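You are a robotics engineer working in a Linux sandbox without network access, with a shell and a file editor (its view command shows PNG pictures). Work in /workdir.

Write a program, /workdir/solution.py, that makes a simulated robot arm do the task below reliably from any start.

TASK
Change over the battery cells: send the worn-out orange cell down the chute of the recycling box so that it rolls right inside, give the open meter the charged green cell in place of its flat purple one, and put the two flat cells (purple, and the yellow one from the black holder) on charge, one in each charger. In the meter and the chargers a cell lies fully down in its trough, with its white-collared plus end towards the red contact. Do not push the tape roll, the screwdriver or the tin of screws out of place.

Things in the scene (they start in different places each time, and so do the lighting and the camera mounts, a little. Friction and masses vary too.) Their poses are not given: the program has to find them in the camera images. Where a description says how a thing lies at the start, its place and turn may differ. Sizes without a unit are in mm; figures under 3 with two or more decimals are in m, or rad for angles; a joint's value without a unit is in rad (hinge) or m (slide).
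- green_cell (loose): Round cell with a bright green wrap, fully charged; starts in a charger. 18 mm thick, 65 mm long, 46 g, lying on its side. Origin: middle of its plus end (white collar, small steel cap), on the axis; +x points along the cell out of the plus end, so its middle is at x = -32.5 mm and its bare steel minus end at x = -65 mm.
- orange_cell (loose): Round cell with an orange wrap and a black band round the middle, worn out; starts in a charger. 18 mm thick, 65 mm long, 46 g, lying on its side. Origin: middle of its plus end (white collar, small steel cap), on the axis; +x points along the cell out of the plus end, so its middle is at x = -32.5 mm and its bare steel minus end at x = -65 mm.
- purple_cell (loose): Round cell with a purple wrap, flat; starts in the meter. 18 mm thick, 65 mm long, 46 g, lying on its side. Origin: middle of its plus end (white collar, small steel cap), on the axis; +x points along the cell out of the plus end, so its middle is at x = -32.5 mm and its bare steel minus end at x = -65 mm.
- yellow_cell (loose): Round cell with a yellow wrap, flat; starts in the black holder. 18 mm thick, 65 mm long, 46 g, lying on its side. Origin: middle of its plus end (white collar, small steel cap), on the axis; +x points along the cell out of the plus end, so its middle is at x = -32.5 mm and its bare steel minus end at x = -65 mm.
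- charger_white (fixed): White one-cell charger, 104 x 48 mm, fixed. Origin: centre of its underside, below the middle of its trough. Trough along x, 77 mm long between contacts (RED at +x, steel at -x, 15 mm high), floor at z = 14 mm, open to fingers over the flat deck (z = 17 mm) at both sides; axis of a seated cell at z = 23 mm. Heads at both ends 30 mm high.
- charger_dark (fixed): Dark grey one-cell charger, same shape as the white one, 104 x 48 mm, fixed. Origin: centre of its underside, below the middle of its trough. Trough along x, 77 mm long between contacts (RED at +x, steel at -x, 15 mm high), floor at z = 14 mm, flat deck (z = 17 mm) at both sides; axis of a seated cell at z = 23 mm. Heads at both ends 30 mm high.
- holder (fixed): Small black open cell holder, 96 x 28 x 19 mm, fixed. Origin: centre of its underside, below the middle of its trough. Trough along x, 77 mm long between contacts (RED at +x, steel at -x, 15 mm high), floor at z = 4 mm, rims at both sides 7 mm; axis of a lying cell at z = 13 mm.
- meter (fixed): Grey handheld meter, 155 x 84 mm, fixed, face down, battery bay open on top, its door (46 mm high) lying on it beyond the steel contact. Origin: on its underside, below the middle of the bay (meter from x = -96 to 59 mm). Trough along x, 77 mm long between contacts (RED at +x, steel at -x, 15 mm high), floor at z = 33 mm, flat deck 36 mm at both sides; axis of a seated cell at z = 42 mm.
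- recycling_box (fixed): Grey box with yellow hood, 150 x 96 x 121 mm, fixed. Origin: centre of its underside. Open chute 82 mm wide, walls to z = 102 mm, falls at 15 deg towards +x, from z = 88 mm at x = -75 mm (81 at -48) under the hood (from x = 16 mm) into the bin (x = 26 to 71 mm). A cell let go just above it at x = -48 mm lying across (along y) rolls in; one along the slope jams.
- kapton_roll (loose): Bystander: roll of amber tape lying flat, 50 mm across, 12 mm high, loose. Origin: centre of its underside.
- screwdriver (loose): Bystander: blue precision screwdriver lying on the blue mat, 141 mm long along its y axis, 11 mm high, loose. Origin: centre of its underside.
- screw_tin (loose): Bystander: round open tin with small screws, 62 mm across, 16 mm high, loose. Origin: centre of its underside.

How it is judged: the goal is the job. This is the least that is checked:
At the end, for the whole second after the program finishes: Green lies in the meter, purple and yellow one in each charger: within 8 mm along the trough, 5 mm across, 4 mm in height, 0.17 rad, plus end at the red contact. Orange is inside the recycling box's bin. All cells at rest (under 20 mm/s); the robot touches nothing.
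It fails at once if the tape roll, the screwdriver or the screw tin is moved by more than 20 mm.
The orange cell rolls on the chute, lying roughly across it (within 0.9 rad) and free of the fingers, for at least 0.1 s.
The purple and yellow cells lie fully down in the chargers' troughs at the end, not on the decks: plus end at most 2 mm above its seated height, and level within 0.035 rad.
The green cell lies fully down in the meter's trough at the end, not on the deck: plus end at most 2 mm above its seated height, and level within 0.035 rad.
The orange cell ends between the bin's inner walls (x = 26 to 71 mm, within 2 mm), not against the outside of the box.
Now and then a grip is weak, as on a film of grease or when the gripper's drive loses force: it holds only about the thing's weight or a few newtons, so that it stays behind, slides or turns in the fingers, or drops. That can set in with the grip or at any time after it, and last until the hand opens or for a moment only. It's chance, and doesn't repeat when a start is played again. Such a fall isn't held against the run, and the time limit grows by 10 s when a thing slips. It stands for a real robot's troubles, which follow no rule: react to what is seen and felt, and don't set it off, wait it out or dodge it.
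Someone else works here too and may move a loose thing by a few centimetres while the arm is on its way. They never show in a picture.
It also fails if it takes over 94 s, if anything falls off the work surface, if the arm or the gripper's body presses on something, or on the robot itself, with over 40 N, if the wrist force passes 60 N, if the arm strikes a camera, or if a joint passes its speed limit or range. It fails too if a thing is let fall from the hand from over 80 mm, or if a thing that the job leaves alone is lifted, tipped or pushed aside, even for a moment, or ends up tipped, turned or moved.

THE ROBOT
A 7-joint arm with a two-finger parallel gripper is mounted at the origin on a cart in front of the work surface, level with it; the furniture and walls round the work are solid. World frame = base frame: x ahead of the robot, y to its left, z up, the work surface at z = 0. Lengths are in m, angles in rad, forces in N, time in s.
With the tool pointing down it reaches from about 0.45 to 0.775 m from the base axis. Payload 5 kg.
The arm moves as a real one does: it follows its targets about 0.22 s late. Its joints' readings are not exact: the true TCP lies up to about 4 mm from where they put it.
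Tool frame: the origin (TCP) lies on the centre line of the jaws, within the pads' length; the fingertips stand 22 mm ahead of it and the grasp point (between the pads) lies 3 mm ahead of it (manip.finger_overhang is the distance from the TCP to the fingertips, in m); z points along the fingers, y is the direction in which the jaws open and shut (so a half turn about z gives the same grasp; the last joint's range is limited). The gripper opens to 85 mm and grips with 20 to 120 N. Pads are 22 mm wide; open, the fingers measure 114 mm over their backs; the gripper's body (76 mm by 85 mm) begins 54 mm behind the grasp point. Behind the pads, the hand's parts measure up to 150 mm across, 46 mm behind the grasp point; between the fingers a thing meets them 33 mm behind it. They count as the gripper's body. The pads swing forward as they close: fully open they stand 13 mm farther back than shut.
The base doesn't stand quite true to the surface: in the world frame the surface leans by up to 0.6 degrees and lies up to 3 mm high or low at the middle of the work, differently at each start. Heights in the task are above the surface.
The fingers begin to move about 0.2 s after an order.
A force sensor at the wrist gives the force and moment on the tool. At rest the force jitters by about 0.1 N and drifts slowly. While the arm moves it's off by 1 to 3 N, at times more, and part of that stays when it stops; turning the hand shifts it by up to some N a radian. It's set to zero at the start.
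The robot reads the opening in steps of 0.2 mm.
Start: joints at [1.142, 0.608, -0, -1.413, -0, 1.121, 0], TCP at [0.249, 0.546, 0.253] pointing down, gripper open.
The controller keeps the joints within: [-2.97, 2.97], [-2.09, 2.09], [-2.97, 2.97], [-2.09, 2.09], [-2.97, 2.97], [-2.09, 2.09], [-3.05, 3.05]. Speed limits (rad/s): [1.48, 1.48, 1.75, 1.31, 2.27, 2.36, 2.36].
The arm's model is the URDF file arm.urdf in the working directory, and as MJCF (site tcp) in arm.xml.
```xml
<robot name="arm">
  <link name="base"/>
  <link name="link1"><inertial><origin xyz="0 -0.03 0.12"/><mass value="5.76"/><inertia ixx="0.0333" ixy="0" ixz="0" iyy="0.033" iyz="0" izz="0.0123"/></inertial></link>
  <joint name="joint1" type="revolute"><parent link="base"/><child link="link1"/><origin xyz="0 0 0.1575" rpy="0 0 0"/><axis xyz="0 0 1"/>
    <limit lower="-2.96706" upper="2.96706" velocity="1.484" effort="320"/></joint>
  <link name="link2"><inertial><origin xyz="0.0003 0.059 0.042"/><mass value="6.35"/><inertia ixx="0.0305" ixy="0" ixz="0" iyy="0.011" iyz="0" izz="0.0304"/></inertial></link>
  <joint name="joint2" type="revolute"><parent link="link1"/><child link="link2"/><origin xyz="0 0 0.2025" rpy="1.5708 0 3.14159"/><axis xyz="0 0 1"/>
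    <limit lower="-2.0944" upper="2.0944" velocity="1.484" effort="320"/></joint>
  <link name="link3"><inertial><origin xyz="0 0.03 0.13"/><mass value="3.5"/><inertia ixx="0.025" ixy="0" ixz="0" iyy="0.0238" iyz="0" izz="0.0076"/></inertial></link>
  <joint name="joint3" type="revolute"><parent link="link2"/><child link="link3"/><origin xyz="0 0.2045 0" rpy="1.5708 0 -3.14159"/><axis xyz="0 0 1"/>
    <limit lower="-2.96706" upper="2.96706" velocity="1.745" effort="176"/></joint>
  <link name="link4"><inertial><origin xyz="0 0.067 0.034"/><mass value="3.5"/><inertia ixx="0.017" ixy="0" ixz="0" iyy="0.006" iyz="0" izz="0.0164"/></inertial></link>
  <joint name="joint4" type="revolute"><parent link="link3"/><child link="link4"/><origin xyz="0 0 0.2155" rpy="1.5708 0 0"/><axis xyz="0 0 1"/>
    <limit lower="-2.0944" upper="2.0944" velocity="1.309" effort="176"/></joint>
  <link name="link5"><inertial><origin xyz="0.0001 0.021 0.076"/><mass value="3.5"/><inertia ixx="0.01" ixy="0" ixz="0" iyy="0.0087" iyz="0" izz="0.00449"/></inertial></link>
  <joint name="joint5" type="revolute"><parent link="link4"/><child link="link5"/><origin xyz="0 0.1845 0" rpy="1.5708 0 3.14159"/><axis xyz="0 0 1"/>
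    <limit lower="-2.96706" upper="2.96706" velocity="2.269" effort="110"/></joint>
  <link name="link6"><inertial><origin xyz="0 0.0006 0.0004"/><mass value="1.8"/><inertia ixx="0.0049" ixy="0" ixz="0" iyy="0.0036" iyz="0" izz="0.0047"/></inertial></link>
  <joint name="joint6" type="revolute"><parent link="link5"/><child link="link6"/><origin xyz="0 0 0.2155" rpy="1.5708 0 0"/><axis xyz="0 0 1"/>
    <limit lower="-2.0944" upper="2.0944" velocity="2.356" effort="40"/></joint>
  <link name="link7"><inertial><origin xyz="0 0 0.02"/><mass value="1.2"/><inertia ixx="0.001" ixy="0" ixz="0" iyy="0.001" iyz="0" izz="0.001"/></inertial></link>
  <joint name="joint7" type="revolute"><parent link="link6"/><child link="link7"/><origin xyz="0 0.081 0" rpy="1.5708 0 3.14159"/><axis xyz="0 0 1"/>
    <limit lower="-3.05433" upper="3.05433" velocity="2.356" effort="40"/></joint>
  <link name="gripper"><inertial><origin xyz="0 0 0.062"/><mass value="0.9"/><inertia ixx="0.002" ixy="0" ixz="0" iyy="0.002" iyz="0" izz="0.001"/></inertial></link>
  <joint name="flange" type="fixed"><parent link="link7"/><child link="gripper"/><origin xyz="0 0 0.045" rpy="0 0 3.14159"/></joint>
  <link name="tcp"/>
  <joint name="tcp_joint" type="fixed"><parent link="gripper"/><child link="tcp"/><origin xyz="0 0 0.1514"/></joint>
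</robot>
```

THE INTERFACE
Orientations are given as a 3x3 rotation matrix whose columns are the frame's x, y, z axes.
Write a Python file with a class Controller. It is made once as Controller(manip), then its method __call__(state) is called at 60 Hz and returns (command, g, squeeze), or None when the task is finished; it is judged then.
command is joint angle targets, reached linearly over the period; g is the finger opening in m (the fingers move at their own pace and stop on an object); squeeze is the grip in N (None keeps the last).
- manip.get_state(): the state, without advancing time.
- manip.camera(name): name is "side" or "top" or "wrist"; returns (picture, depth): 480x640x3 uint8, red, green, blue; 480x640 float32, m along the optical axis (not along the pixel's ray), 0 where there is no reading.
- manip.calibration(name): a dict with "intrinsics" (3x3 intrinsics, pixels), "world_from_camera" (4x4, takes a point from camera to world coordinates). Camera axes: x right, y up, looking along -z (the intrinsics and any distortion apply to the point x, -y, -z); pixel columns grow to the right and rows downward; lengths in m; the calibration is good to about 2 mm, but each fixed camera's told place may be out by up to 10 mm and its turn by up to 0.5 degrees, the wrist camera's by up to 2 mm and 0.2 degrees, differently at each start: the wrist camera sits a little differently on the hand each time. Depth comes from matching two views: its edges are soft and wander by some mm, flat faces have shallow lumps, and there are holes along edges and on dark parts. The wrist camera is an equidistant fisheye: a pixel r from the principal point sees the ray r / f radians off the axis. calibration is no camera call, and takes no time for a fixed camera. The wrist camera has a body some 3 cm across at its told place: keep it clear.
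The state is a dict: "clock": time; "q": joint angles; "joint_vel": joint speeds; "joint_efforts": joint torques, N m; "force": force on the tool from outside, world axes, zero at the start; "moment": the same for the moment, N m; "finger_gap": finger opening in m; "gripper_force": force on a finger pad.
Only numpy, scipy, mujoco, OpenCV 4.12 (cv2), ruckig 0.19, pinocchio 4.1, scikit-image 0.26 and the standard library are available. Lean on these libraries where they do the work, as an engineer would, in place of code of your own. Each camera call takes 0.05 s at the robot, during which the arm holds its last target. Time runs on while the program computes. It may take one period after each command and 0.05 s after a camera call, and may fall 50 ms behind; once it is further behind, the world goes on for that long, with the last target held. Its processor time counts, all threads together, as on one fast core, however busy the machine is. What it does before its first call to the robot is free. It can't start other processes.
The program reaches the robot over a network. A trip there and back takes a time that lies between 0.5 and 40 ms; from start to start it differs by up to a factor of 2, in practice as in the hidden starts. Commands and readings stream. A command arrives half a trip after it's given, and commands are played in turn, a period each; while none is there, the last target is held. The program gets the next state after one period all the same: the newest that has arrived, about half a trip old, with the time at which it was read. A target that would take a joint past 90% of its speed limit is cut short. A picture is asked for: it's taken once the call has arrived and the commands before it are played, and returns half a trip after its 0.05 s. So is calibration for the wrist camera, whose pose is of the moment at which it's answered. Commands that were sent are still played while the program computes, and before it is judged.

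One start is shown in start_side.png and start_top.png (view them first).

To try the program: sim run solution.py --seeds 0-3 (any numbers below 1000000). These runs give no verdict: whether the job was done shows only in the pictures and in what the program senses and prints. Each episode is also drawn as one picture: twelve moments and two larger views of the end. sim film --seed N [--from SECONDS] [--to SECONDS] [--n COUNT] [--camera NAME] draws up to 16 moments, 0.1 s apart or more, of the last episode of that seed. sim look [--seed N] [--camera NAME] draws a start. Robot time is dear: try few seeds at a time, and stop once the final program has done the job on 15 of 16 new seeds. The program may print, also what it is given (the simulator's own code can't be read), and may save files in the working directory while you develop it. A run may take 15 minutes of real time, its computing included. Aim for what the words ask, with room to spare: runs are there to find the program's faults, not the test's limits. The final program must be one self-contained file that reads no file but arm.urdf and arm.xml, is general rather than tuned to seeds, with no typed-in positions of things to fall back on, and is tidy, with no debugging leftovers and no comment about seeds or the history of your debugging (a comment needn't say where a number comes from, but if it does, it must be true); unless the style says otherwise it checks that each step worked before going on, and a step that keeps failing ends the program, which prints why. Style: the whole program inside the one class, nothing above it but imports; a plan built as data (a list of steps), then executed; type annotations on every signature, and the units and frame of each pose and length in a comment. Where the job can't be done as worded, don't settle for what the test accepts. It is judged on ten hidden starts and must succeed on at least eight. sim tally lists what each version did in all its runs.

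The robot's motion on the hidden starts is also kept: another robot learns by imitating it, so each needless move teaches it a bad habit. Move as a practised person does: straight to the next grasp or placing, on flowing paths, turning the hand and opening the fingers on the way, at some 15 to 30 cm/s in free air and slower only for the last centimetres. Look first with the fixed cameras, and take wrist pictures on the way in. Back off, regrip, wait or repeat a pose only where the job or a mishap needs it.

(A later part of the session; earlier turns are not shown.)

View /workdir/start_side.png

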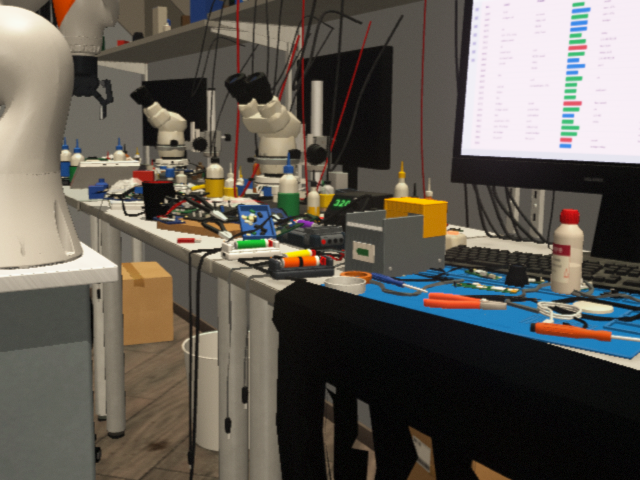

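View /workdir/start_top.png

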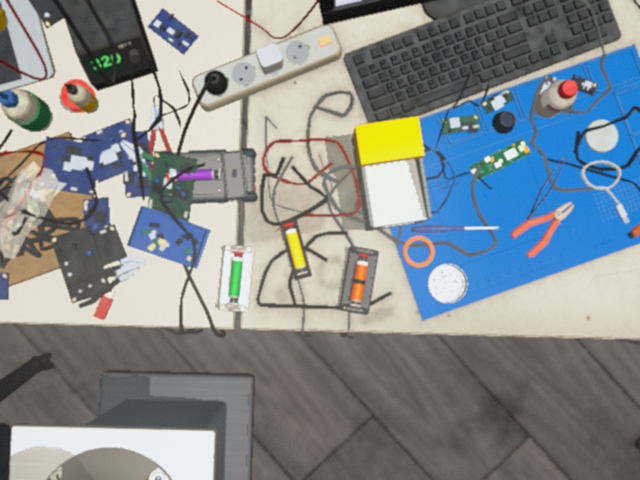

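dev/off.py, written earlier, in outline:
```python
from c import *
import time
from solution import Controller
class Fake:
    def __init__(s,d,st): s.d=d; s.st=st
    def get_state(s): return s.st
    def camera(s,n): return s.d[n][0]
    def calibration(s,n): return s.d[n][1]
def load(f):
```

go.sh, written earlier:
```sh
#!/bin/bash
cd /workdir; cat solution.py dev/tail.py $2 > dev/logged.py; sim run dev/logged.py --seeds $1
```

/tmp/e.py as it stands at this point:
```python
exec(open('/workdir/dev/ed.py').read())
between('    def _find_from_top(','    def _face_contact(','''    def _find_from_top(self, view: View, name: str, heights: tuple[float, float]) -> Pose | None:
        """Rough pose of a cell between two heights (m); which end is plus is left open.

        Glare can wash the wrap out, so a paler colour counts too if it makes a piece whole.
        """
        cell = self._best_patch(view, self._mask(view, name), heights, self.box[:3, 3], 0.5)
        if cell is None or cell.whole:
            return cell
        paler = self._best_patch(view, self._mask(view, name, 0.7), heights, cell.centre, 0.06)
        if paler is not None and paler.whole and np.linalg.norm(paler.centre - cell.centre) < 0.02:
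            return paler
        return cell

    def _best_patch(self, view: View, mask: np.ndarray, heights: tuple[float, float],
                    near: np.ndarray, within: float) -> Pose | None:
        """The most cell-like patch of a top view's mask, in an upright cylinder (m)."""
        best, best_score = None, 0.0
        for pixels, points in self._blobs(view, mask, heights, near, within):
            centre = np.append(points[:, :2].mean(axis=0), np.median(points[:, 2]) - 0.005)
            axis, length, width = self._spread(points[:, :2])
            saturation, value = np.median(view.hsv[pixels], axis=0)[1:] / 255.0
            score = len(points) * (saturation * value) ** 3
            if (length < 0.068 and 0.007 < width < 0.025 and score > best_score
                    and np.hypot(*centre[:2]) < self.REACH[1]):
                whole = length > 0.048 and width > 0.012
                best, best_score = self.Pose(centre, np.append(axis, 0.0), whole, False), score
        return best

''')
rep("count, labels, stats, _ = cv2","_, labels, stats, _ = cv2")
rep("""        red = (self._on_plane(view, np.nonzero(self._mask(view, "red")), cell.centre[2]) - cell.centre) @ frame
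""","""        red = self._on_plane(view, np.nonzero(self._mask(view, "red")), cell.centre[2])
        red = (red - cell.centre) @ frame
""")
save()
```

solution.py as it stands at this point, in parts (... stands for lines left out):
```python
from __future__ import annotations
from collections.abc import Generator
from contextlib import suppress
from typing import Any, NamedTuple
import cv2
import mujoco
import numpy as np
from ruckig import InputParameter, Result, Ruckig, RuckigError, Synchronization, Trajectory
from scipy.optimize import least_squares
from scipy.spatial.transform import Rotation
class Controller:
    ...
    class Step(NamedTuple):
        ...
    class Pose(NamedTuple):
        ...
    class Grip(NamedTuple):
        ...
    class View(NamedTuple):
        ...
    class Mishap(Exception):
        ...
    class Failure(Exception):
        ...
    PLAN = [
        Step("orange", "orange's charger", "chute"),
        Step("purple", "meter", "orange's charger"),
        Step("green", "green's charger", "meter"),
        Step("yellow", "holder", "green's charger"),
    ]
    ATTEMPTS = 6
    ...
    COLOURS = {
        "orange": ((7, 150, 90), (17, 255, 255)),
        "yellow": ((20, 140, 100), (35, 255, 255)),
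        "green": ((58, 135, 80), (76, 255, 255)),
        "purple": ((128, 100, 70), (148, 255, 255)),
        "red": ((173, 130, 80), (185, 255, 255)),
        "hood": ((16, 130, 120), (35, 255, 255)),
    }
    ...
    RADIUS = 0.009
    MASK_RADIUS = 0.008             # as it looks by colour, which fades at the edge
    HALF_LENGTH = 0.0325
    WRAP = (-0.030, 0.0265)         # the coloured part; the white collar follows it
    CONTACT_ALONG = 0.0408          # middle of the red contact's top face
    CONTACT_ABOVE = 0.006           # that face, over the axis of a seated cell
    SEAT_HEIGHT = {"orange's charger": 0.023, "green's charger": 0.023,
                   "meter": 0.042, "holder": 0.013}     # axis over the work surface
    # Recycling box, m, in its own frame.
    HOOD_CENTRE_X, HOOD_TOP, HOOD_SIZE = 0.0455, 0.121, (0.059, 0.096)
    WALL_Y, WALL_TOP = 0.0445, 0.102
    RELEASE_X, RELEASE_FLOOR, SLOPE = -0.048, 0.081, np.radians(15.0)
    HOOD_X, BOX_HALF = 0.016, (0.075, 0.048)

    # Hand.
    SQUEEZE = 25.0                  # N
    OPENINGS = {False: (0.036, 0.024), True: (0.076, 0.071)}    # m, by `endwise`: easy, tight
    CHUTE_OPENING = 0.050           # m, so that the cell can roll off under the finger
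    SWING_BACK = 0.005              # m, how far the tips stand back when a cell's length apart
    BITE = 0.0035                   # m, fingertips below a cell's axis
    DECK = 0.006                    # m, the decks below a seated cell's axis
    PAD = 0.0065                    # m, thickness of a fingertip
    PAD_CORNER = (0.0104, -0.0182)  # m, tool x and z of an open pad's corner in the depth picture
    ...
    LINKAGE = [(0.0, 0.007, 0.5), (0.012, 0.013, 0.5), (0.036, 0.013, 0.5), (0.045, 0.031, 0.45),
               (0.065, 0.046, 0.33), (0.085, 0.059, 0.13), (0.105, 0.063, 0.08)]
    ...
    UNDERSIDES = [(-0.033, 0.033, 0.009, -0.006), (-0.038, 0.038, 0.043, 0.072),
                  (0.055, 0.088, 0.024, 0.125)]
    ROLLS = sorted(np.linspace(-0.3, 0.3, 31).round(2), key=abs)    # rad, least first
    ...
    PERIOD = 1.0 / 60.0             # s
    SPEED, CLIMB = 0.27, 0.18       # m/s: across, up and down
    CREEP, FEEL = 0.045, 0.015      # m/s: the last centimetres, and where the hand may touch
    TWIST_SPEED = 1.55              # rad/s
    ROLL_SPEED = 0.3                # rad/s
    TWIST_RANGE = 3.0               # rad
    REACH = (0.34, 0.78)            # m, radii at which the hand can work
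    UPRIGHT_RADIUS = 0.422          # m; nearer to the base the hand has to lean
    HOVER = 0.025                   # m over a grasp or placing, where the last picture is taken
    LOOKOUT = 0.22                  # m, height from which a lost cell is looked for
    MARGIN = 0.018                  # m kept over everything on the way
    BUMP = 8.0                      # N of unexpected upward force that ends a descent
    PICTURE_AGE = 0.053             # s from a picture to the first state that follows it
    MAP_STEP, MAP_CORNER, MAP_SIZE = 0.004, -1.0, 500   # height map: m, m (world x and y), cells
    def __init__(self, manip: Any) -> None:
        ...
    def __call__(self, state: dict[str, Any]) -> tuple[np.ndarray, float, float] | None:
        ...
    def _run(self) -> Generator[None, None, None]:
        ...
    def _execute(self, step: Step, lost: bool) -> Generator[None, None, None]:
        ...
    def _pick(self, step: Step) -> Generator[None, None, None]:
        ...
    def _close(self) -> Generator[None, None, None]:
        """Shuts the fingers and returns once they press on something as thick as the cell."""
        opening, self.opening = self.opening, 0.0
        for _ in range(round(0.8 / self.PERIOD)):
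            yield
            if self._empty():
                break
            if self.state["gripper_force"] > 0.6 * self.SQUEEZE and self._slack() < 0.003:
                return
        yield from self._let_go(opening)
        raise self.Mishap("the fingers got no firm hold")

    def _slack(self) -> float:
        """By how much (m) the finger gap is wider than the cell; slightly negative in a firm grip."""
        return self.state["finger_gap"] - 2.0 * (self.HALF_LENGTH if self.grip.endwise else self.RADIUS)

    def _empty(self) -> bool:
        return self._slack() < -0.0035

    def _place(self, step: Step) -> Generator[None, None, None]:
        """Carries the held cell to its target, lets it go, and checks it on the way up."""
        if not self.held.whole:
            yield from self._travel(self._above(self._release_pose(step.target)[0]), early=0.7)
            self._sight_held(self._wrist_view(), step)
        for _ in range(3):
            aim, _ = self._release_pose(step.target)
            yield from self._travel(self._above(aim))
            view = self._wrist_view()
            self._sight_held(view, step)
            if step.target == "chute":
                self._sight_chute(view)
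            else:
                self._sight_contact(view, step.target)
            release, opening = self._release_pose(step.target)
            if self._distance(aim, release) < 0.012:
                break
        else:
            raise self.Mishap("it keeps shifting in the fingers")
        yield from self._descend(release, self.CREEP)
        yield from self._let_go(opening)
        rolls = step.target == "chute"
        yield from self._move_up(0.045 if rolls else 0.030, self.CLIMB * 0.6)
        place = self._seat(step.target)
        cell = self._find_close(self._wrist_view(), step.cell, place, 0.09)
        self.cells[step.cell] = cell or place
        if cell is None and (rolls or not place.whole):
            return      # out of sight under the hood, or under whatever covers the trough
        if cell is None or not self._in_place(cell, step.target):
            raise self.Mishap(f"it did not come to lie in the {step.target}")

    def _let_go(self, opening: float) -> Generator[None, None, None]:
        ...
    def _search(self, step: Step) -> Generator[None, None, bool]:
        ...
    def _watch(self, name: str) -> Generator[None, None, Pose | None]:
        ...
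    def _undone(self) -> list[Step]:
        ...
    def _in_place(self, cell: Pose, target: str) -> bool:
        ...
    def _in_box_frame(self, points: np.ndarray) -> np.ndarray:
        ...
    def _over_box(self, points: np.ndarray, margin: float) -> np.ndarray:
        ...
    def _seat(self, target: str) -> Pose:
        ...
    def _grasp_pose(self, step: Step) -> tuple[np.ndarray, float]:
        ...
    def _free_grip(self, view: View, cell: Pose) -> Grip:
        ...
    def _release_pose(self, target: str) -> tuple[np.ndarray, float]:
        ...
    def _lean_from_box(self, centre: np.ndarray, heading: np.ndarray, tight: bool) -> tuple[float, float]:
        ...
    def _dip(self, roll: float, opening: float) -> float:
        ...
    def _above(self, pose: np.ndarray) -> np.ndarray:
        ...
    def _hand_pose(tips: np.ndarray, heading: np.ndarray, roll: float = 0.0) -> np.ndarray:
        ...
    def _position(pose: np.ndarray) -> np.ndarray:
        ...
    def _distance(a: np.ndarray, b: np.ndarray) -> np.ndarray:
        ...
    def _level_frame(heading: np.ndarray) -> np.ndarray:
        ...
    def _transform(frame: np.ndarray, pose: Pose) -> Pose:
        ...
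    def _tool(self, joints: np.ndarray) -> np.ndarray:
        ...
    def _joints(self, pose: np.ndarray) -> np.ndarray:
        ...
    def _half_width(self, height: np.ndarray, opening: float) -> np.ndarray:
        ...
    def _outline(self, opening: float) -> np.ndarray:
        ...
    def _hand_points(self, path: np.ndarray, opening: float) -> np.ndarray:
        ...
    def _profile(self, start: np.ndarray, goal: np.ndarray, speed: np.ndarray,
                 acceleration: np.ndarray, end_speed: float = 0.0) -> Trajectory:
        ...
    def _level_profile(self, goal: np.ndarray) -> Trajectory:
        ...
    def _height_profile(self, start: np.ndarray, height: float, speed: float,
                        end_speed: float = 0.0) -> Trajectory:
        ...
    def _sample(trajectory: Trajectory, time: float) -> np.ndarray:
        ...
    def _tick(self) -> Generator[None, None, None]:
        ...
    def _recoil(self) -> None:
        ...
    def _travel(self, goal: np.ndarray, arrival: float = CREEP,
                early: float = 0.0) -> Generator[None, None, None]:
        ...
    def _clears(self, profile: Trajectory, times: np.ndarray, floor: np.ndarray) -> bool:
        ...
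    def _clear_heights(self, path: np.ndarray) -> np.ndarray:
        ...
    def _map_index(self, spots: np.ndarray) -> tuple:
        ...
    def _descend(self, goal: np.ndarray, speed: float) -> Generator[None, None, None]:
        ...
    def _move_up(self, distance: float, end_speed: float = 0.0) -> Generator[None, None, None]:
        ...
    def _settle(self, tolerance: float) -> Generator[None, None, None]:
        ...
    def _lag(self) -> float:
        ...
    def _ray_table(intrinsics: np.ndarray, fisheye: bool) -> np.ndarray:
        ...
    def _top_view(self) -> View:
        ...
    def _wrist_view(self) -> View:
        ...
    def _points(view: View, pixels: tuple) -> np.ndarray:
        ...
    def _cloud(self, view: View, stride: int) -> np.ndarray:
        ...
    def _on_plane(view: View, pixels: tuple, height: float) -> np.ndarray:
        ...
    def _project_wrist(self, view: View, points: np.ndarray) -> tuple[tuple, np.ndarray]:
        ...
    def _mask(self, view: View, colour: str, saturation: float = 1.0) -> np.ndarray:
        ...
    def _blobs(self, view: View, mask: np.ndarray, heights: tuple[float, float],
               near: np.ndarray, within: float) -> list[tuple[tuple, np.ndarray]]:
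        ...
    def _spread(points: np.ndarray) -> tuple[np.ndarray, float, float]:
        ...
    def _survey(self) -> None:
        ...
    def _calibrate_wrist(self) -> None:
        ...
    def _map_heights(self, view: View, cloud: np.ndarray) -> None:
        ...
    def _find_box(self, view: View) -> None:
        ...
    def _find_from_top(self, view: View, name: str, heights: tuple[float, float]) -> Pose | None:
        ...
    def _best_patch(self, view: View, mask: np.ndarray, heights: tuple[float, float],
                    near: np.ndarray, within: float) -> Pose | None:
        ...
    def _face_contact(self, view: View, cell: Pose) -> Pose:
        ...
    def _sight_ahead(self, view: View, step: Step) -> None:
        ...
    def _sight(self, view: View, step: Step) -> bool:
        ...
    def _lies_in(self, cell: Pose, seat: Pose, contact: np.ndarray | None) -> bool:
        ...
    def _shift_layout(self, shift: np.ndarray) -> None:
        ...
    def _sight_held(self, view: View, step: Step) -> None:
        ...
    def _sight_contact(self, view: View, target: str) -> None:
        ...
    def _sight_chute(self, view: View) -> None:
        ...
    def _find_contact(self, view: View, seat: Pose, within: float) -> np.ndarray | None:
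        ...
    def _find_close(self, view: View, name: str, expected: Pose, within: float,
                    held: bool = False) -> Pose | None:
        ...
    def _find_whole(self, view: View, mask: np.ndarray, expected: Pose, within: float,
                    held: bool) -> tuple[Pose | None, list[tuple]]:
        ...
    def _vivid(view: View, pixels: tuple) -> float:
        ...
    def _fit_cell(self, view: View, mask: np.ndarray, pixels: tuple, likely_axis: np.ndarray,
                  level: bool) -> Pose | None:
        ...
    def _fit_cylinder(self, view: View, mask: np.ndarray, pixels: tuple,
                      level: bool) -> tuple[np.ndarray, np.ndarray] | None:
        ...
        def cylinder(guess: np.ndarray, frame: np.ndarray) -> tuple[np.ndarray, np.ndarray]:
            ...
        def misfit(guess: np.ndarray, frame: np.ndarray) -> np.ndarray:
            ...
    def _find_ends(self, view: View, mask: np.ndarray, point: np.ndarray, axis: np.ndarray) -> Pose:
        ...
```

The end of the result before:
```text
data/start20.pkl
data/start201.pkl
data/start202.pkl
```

```bash
cd /workdir && sim film --seed 202 --from 13.8 --to 14.11 --n 4 --camera wrist; cp pics/part_3_202.png pics/keep202.png; dev/go.sh 202; cat dev/drop.py
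```

View /workdir/pics/a.png

```text
picture: /workdir/pics/part_3_202.png
seed 202: ran (30.67 s, 0.15 s of it while the program computed)
  peaks (forces smoothed over 0.04 s; joint_speed as a share of its limit): {'wrist_N': 23.72, 'joint_speed': 0.68}
  printed:
    4.14 #1 orange  None
    4.14 #1 purple  (559.1 -428.0 38.2 y1.572 p-0.005 WE)
    4.70 #2 orange  (377.9 -295.9 19.2 y0.167 p-0.007 WE)
    6.23 recoil 16.8/26/z16.0 16.8/26/z16.2 16.8/26/z16.6 17.0/22/z17.3 17.7/6/z18.6 17.9/2/z20.4 17.7/0/z22.8
    At 6.2 s, orange cell: it slipped from the fingers.
    6.42 after z24.2/-2 z25.8/-0 z27.6/-2 z29.4/-2 z31.4/-2 z33.5/-2 z35.7/-2 z38.0/-1 z40.4/-1 z42.8/-1 z45.3/-1 z47.8/-0
    6.85 #3 orange  (378.0 -296.0 19.4 y0.159 p-0.003 WE)
    7.06 #4 orange  (378.0 -296.0 19.4 y0.160 p-0.006 WE)
    7.58 #5 orange  (377.9 -296.0 19.5 y0.168 p-0.001 WE)
    10.30 #6 orange held (0.0 0.0 -3.0 y-0.006 p0.003 WE)
    10.30    chute [-0.  -0.7  0. ]
    11.78 #7 orange  None
    13.09 #8 purple  (558.0 -429.3 36.9 y1.575 p0.005 WE)
    15.94 #9 purple held (-0.2 -0.1 -3.5 y0.002 p-0.006 WE)
    15.94    seat (377.9 -295.9 19.2 y0.167 p0.000 WE) -> (378.7 -295.8 19.2 y0.164 p0.000 WE)
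    17.38 #10 purple  (378.7 -295.7 19.3 y0.176 p-0.003 WE)
    18.37 #11 green  (413.7 -374.3 19.0 y0.100 p0.003 WE)
    21.24 #12 green held (0.1 -0.0 -3.0 y0.001 p0.003 WE)
    21.24    seat (558.0 -429.3 36.9 y1.575 p0.000 WE) -> (558.0 -430.2 36.9 y1.584 p0.000 WE)
    22.66 #13 green  (557.9 -430.3 36.8 y1.565 p0.006 WE)
    24.50 #14 yellow  (399.5 -189.3 9.6 y0.197 p-0.002 WE)
    27.20 #15 yellow held (-0.4 -0.0 -3.2 y0.005 p0.008 WE)
    27.20    seat (413.7 -374.3 19.0 y0.100 p0.000 WE) -> (413.2 -374.4 19.0 y0.099 p0.000 WE)
    28.62 #16 yellow  (413.4 -374.3 19.0 y0.103 p-0.006 WE)
    All four cells are in place.
    /workdir/data/run_1799218684247529473
seed 202 drawn, picture: /workdir/pics/film_112_202.png
1 run

_Logged = Controller
class Controller(_Logged):
    t0=None; n=0; was=False
    def fault(s,r):
        now=s.state['clock']; h=s.held is not None
        if not hasattr(s,'rng'):
            s.rng=np.random.default_rng(int(abs(s.box[0,3])*1e7)); s.which=set(s.rng.choice([2,3,4],1))|{1+int(s.rng.integers(1,6))}
        if h and not s.was:
            s.n+=1
            if s.n in s.which: s.t0=now+s.rng.uniform(0.4,1.9)
        s.was=h
        if s.t0 and s.t0<now<s.t0+0.07 and h:
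            if s.t0!=getattr(s,"said",0): s.said=s.t0; s.say('INJECT',(s._position(s.motion[0])*1000).round())
            return r[0],0.022,r[2]
        return r
```

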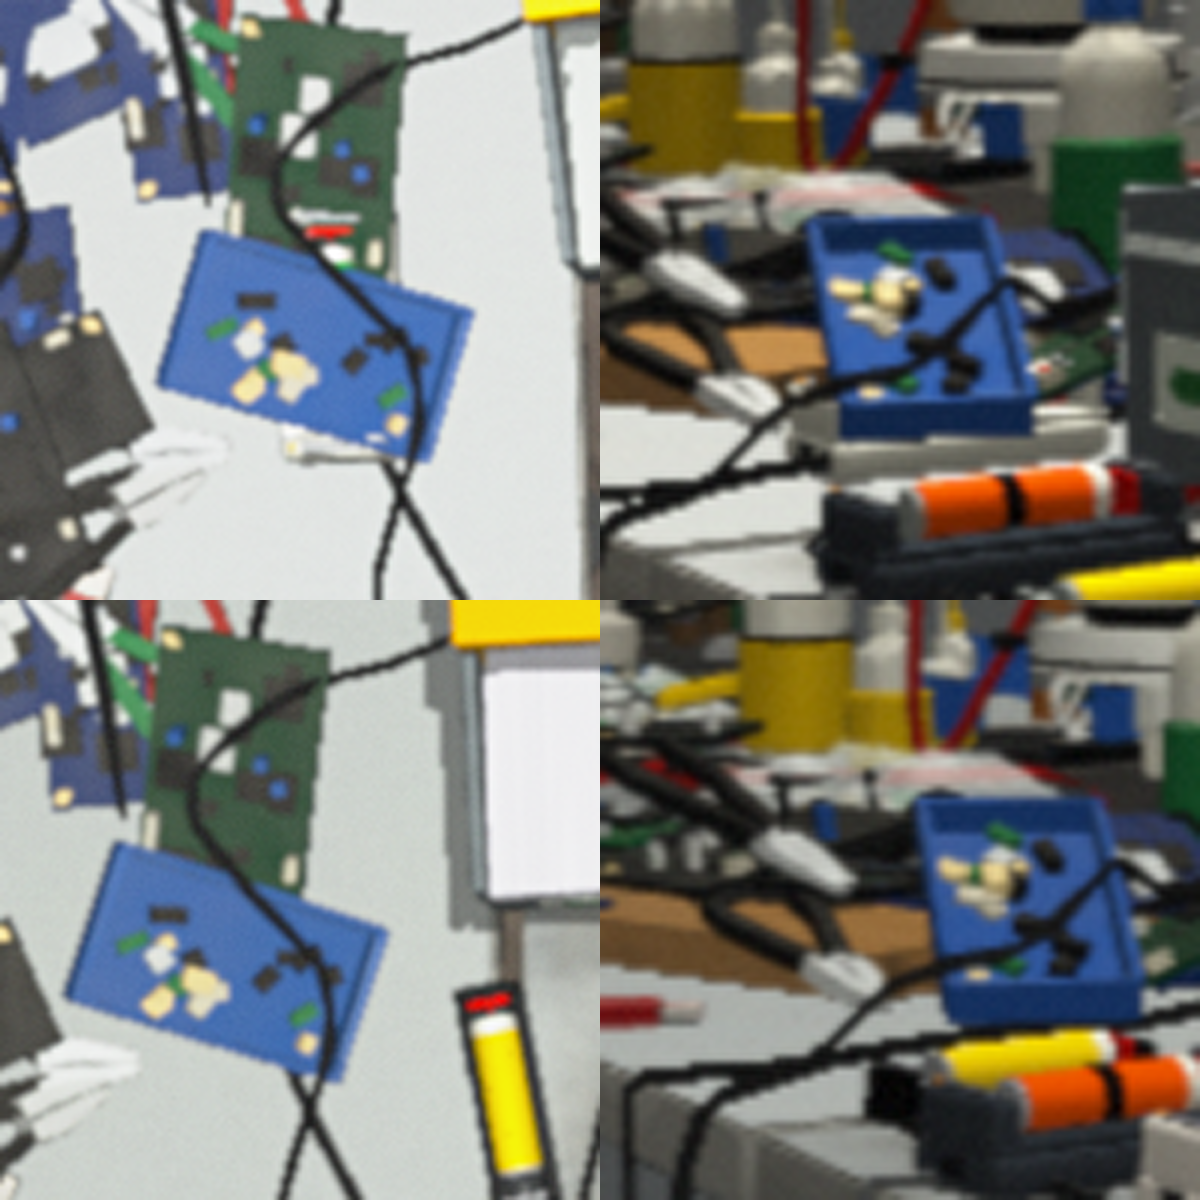

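```bash
cd /workdir && mv data/start201.pkl /tmp/x.pkl && mv data/start202.pkl data/start201.pkl && mv /tmp/x.pkl data/start202.pkl
cat > dev/gprobe.py <<'E'

_Logged = Controller
class Controller(_Logged):
    SQUEEZE=20.0
    def wait(s,t):
        for _ in range(int(t*60)): yield
    def show(s,*a): s.say(*a,'gap %.1f gf %.1f fz %.1f z %.1f'%(s.state['finger_gap']*1e3,s.state['gripper_force'],s.state['force'][2],s._tool(s.state['q'])[2,3]*1e3))
    def _run(s):
        s._survey(); yield from s._pick(s.PLAN[0]); s.held=None
        s.motion[1:]=0; z=s.motion[0,4]
        for g in (0,.012,.014,.015,.0155,.016,.0165,.017,.0175):
            s.opening=g; yield from s.wait(.6); s.show('g',g)
        for g in (.017,.0165,.016,.015):
            s.opening=.024; yield from s.wait(.5)
            s.motion[0,4]=z+.012; yield from s.wait(.7); s.opening=g; yield from s.wait(.7); s.show('--- g',g)
            for i in range(110):
                s.motion[0,4]-=.0001; yield
                if i%10==9: s.show('  ')
                if s.state['force'][2]>38: s.show('STOP'); break
            s.motion[0,4]+=.002
        s.opening=.03; yield from s.wait(.5)
E
dev/go.sh 202 dev/gprobe.py
```

```bash
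cd /workdir && python - <<'E'
import pickle,cv2,numpy as np
o=[]
for s in (201,):
    d=pickle.load(open(f'/workdir/data/start{s}.pkl','rb'))
    o.append(np.hstack([cv2.resize(d['top'][0][0][160:310,110:260],(700,700),interpolation=cv2.INTER_CUBIC),cv2.resize(d['side'][0][0][170:270,190:290],(700,700),interpolation=cv2.INTER_CUBIC)]))
cv2.imwrite('/workdir/pics/a.png',np.vstack(o)[...,::-1])
E
```

View /workdir/pics/a.png

```text
seed 202: ran (26.26 s, 0.06 s of it while the program computed)
  peaks (forces smoothed over 0.04 s; joint_speed as a share of its limit): {'wrist_N': 41.76, 'joint_speed': 0.3}
  printed:
    4.14 #1 orange  None
    4.14 #1 purple  (559.1 -428.0 38.2 y1.572 p-0.005 WE)
    4.70 #2 orange  (377.9 -295.9 19.2 y0.167 p-0.007 WE)
    6.45 g 0 gap 17.0 gf 23.2 fz 10.3 z 15.9
    7.05 g 0.012 gap 17.0 gf 23.2 fz 10.5 z 15.9
    7.65 g 0.014 gap 17.0 gf 23.2 fz 10.5 z 15.9
    8.25 g 0.015 gap 17.0 gf 23.2 fz 10.4 z 15.9
    8.85 g 0.0155 gap 17.0 gf 23.2 fz 10.4 z 15.9
    9.45 g 0.016 gap 17.0 gf 23.2 fz 10.4 z 15.9
    10.05 g 0.0165 gap 17.0 gf 23.2 fz 10.4 z 15.9
    10.65 g 0.017 gap 17.0 gf 18.6 fz 9.2 z 15.9
    11.25 g 0.0175 gap 17.5 gf 8.5 fz 6.9 z 15.8
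    13.15 --- g 0.017 gap 17.0 gf 0.0 fz -0.1 z 27.7
    13.32    gap 17.0 gf 0.0 fz -0.1 z 27.6
    13.48    gap 17.0 gf 0.0 fz -0.3 z 26.9
    13.65    gap 17.0 gf 0.0 fz -0.1 z 26.0
    13.82    gap 17.0 gf 0.0 fz 0.0 z 25.0
    13.98    gap 17.0 gf 0.0 fz 0.1 z 24.0
    14.15    gap 17.0 gf 0.0 fz -0.0 z 23.0
    14.32    gap 17.0 gf 2.6 fz 6.4 z 22.1
    14.48    gap 17.0 gf 7.0 fz 16.9 z 21.2
    14.65    gap 17.0 gf 11.3 fz 26.5 z 20.4
    14.82    gap 17.0 gf 13.8 fz 32.9 z 19.5
    14.93 STOP gap 17.0 gf 16.5 fz 38.8 z 18.9
    16.83 --- g 0.0165 gap 16.5 gf 0.0 fz 0.0 z 27.7
    17.00    gap 16.5 gf 0.0 fz 0.1 z 27.6
    17.17    gap 16.5 gf 0.0 fz -0.0 z 26.9
    17.33    gap 16.5 gf 0.0 fz -0.1 z 26.0
    17.50    gap 16.5 gf 0.0 fz -0.0 z 25.0
    17.67    gap 16.5 gf 0.0 fz -0.3 z 24.0
    17.83    gap 16.5 gf 1.5 fz 3.3 z 23.0
    18.00    gap 16.5 gf 6.6 fz 16.1 z 22.2
    18.17    gap 16.5 gf 12.1 fz 29.2 z 21.5
    18.27 STOP gap 16.5 gf 15.7 fz 39.7 z 21.0
    20.17 --- g 0.016 gap 16.0 gf 0.0 fz -0.4 z 27.7
    20.33    gap 16.0 gf 0.0 fz -0.4 z 27.6
    20.50    gap 16.0 gf 0.0 fz -0.2 z 26.9
    20.67    gap 16.0 gf 0.0 fz 0.0 z 26.0
    20.83    gap 16.0 gf 0.0 fz 0.1 z 25.0
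    21.00    gap 16.0 gf 0.2 fz -0.0 z 24.0
    21.17    gap 16.0 gf 4.6 fz 11.2 z 23.1
    21.33    gap 16.0 gf 10.9 fz 27.8 z 22.4
    21.43 STOP gap 16.0 gf 15.0 fz 38.9 z 22.0
    23.33 --- g 0.015 gap 15.1 gf 0.0 fz -0.1 z 27.7
    23.50    gap 15.1 gf 0.0 fz 0.0 z 27.6
    23.67    gap 15.1 gf 0.0 fz -0.0 z 26.9
    23.83    gap 15.1 gf 0.0 fz -0.0 z 26.0
    24.00    gap 15.1 gf 0.1 fz -0.2 z 25.0
    24.17    gap 15.1 gf 4.5 fz 10.9 z 24.1
    24.33    gap 15.1 gf 11.7 fz 30.3 z 23.4
    24.40 STOP gap 15.1 gf 15.0 fz 39.0 z 23.2
    /workdir/data/run_1799218814616207038
seed 202 drawn, picture: /workdir/pics/film_113_202.png
1 run
```

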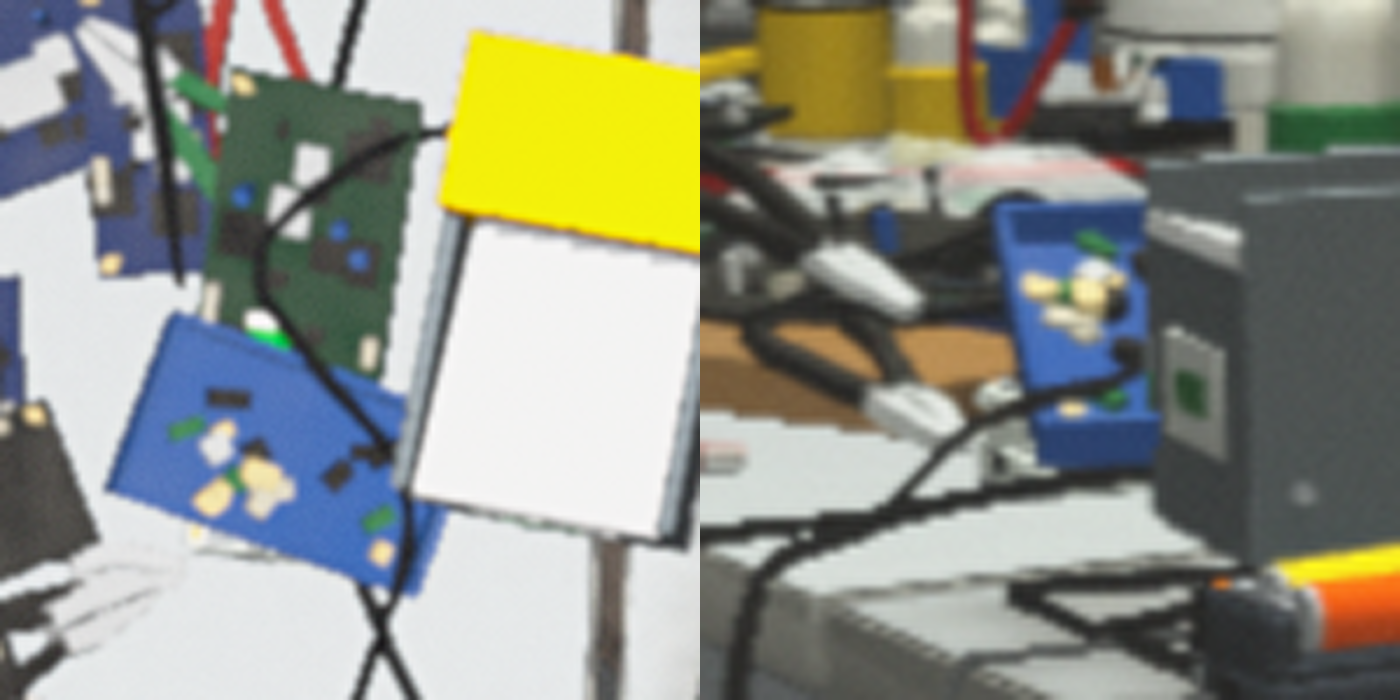

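```bash
cd /workdir && cat > /tmp/e.py <<'E'
exec(open('/workdir/dev/ed.py').read())
rep("SQUEEZE = 25.0 ","SQUEEZE = 20.0 ")
rep("""            if self._empty():
                break
            if self.state["gripper""","""            if self._slack() < -0.0035:
                break
            if self.state["gripper""")
rep("""    def _empty(self) -> bool:
        return self._slack() < -0.0035
""","""    def _empty(self) -> bool:
        \"\"\"Whether the fingers have shut on the cell's place without meeting it.\"\"\"
        return self._slack() < (-0.0007 if self.state["gripper_force"] < 1.0 else -0.0035)
""")
rep("""        yield from self._descend(release, self.CREEP)
""","""        # Should the cell drop now, fingers that stay its width apart slide past it and do not ram it.
        self.opening = self.state["finger_gap"] - max(self._slack() + 0.001, 0.0)
        yield from self._descend(release, self.CREEP)
""")
rep("""        if not self.held.whole:
            yield from self._travel(self._above(self._release""","""        self.opening = 0.0
        if not self.held.whole:
            yield from self._travel(self._above(self._release""")
save()
E
python /tmp/e.py
cat > dev/late.py <<'E'

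_Logged = Controller
class Controller(_Logged):
    k=0; t0=None; armed=None
    def _descend(s,g,v):
        if s.held is not None and s.k<4:
            s.armed=g[4]+[0,.012,.016,.020][s.k] if s.k else None; s.k+=1; s.t0=None
        yield from super()._descend(g,v); s.armed=None
    def fault(s,r):
        now=s.state['clock']
        if s.armed and s.t0 is None and s._tool(s.state['q'])[2,3]<s.armed+.008: s.t0=now; s.say('INJECT')
        if s.t0 and now<s.t0+0.06 and s.held is not None: return r[0],0.0195,r[2]
        return r
E
dev/go.sh 203 dev/late.py
cat > dev/v17.py <<'E'
from off import *
for s in (105,201,7,19,25,30):
    c,d=load(f'data/start{s}.pkl')
    try: c._survey()
    except c.Failure: pass
    v=c._top_view()
    n='orange' if s==19 else 'green'
    m=c._mask(v,n); k,lab,st,ce=cv2.connectedComponentsWithStats(m)
    for i in range(1,k):
        px=np.nonzero((lab==i)); ok=v.depth[px]>0
        if not ok.any(): continue
        p=c._points(v,px)[ok].mean(0)
        if .3<p[0]<.7 and -.5<p[1]<0 and p[2]>.012: print(s,st[i,4],(p*1000).round(),np.median(v.hsv[px],axis=0))
E
python dev/v17.py
```

```text
seed 203: ran (27.99 s, 0.32 s of it while the program computed)
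  peaks (forces smoothed over 0.04 s; joint_speed as a share of its limit): {'wrist_N': 8.51, 'joint_speed': 0.65}
  printed:
    3.99 #1 orange  (391.1 -273.2 23.8 y-0.015 p0.012 WE)
    4.60 #2 orange  (389.9 -272.8 22.8 y-0.028 p0.005 WE)
    7.45 #3 orange held (-0.4 -0.1 -3.2 y-0.003 p-0.006 WE)
    7.45    chute [-0.   0.3  0.1]
    8.94 #4 orange  None
    10.14 #5 purple  (560.1 -415.3 41.8 y1.737 p-0.006 WE)
    13.20 #6 purple held (0.3 -0.2 -3.9 y-0.003 p0.003 WE)
    13.20    seat (389.9 -272.8 22.8 y-0.028 p0.000 WE) -> (390.6 -272.7 22.8 y-0.022 p0.000 WE)
    13.60 INJECT
    13.90 recoil 17.0/18/z36.9 17.0/18/z35.4 17.0/18/z33.8 17.0/18/z32.3 17.0/18/z30.8 19.1/0/z29.3 19.4/0/z27.8
    At 13.9 s, purple cell: it slipped from the fingers.
    14.08 after z27.1/-0 z26.5/-0 z25.8/-0 z25.2/4 z24.8/9 z24.6/9 z25.0/-3 z25.8/-4 z27.0/-3 z28.4/-2 z30.0/-1 z31.6/-1
    14.37 #7 purple  (390.4 -272.4 23.0 y-0.025 p0.005 WE)
    14.57 #8 purple  (390.3 -272.6 22.9 y-0.022 p0.003 WE)
    15.47 #9 green  (409.8 -190.7 22.6 y-0.127 p-0.002 WE)
    18.82 #10 green held (0.2 -0.1 -3.0 y0.004 p-0.001 WE)
    18.82    seat (560.1 -415.3 41.8 y1.737 p0.000 WE) -> (560.1 -415.9 41.8 y1.749 p0.000 WE)
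    19.15 INJECT
    19.45 recoil 16.8/22/z60.0 16.8/22/z58.5 16.8/22/z56.9 16.8/22/z55.4 16.8/22/z53.9 19.1/0/z52.4 19.4/0/z50.8
    At 19.4 s, green cell: it slipped from the fingers.
    19.63 after z50.1/-0 z49.4/0 z48.6/0 z47.9/0 z47.2/-2 z46.9/-5 z47.2/-6 z48.1/-4 z49.4/-3 z51.0/-1 z52.7/-0 z54.4/0
    19.92 #11 green  (559.9 -414.3 42.5 y1.744 p-0.008 WE)
    20.12 #12 green  (559.9 -414.2 42.7 y1.747 p-0.001 WE)
    21.91 #13 yellow  (410.3 -351.2 13.1 y-0.268 p0.005 WE)
    24.48 #14 yellow held (-0.0 -0.2 -3.2 y-0.011 p-0.004 WE)
    24.48    seat (409.8 -190.7 22.6 y-0.127 p0.000 WE) -> (409.5 -190.7 22.6 y-0.134 p0.000 WE)
    24.68 INJECT
    24.98 recoil 16.8/22/z45.5 16.8/22/z44.0 16.8/22/z42.6 16.8/22/z41.1 16.8/22/z39.7 19.1/0/z38.2 19.4/0/z36.7
    At 25.0 s, yellow cell: it slipped from the fingers.
    25.16 after z36.0/-0 z35.3/-0 z34.5/-0 z33.8/-0 z33.1/-2 z32.7/-4 z32.7/-5 z33.4/-4 z34.5/-2 z36.0/-1 z37.6/-1 z39.3/-1
    25.44 #15 yellow  (409.9 -190.8 22.4 y-0.121 p0.006 WE)
    25.65 #16 yellow  (409.8 -190.9 22.7 y-0.122 p-0.003 WE)
    All four cells are in place.
    /workdir/data/run_1799218958007409915
seed 203 drawn, picture: /workdir/pics/film_114_203.png
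1 run
105 1 [590. -25.  37.] [ 69. 139. 149.]
201 2 [580. -33.  41.] [ 68. 135. 141.]
201 17 [492. -69.  49.] [ 70. 201. 192.]
7 1 [583. -38.  40.] [ 70. 137. 145.]
7 87 [501. -87.  37.] [ 68. 204. 206.]
19 1 [ 609. -256.   73.] [ 17. 172. 205.]
19 1 [ 576. -208.  120.] [ 17. 154. 180.]
19 1 [ 575. -190.  110.] [ 17. 154. 180.]
19 20 [450. -98.  33.] [ 10.5 189.  247.5]
19 49 [429. -96.  31.] [ 13. 187. 247.]
19 1 [399. -77.  19.] [ 17. 158. 216.]
25 72 [ 417. -106.   29.] [ 68. 177. 182.]
25 60 [ 396. -103.   25.] [ 67.  177.  179.5]
30 12 [ 411. -105.   30.] [ 70. 179. 222.]
30 112 [ 392. -101.   28.] [ 67.  181.5 204. ]
```

```bash
cd /workdir && cat > dev/hprobe.py <<'E'

_Logged = Controller
class Controller(_Logged):
    def _run(s):
        with suppress(s.Failure): s._survey()
        top=s._top_view(); pics=[]
        xs={}
        for k,(x,y) in KNOWN.items():
            if np.linalg.norm(s.box[:2,3]-BOX[k])<.002: seed=k; c=np.array([x,y])
        s.opening=.036
        for dx,dy,z,h in ((0,.06,.13,(1,0)),(0,0,.075,(1,0)),(0,0,.05,(1,0)),(-.07,0,.075,(1,0)),(-.115,0,.075,(1,0))):
            p=s._hand_pose(np.array([max(c[0]+dx,.33),c[1]+dy,z]),np.array(h,float))
            yield from s._travel(p,arrival=0.0); yield from s._settle(.002)
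            pics.append(tuple(s._wrist_view()))
        pickle.dump(dict(top=tuple(top),pics=pics,K=s.wrist_intrinsics),open('/workdir/data/hid%d.pkl'%seed,'wb'))
E
python - <<'E' >> dev/hprobe.py
import sys; sys.path.insert(0,'dev')
from off import *
K={7:(.48,-.087),19:(.437,-.096),25:(.41,-.105),30:(.395,-.101),201:(.468,-.065)};B={}
for s in (105,201,7,19,25,30):
    c,d=load(f'data/start{s}.pkl')
    try: c._survey()
    except c.Failure: pass
    B[s]=tuple(map(float,c.box[:2,3]))
    if s==105:
        p=c._on_plane(c._top_view(),([224],[195]),.031)[0]; K[s]=(float(p[0])-.03,float(p[1]))
print('KNOWN=',K); print('BOX=',B)
E
tail -2 dev/hprobe.py; for s in 105 201 7 25; do dev/go.sh $s dev/hprobe.py | head -2; done
```

```text
KNOWN= {7: (0.48, -0.087), 19: (0.437, -0.096), 25: (0.41, -0.105), 30: (0.395, -0.101), 201: (0.468, -0.065), 105: (0.4683324966823005, -0.07800417072775151)}
BOX= {105: (0.5656194239063993, -0.2121792296165151), 201: (0.5057546161105867, -0.17695291491330936), 7: (0.5641902940194099, -0.21728904995517934), 19: (0.5622551936922369, -0.21576435294176435), 25: (0.5485866368103182, -0.22695600623073298), 30: (0.5466629237874995, -0.43524207825183625)}
seed 105: ran (9.31 s, 0.16 s of it while the program computed)
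  peaks (forces smoothed over 0.04 s; joint_speed as a share of its limit): {'wrist_N': 1.58, 'joint_speed': 0.33}
seed 201: ran (9.52 s, 0.07 s of it while the program computed)
  peaks (forces smoothed over 0.04 s; joint_speed as a share of its limit): {'wrist_N': 1.56, 'joint_speed': 0.32}
seed 7: ran (9.49 s, 0.16 s of it while the program computed)
  peaks (forces smoothed over 0.04 s; joint_speed as a share of its limit): {'wrist_N': 1.6, 'joint_speed': 0.34}
seed 25: ran (8.94 s, 0.11 s of it while the program computed)
  peaks (forces smoothed over 0.04 s; joint_speed as a share of its limit): {'wrist_N': 1.5, 'joint_speed': 0.29}
```

```bash
cd /workdir && cat > dev/v18.py <<'E'
import pickle,cv2,numpy as np
rows=[]
for s in (105,201,7,25):
    d=pickle.load(open(f'data/hid{s}.pkl','rb'))
    rows.append(np.hstack([cv2.cvtColor(p[0],cv2.COLOR_HSV2BGR)[20:400,130:510] for p in d['pics']]))
cv2.imwrite('pics/a.png',np.vstack(rows))
E
python dev/v18.py
```

View /workdir/pics/a.png

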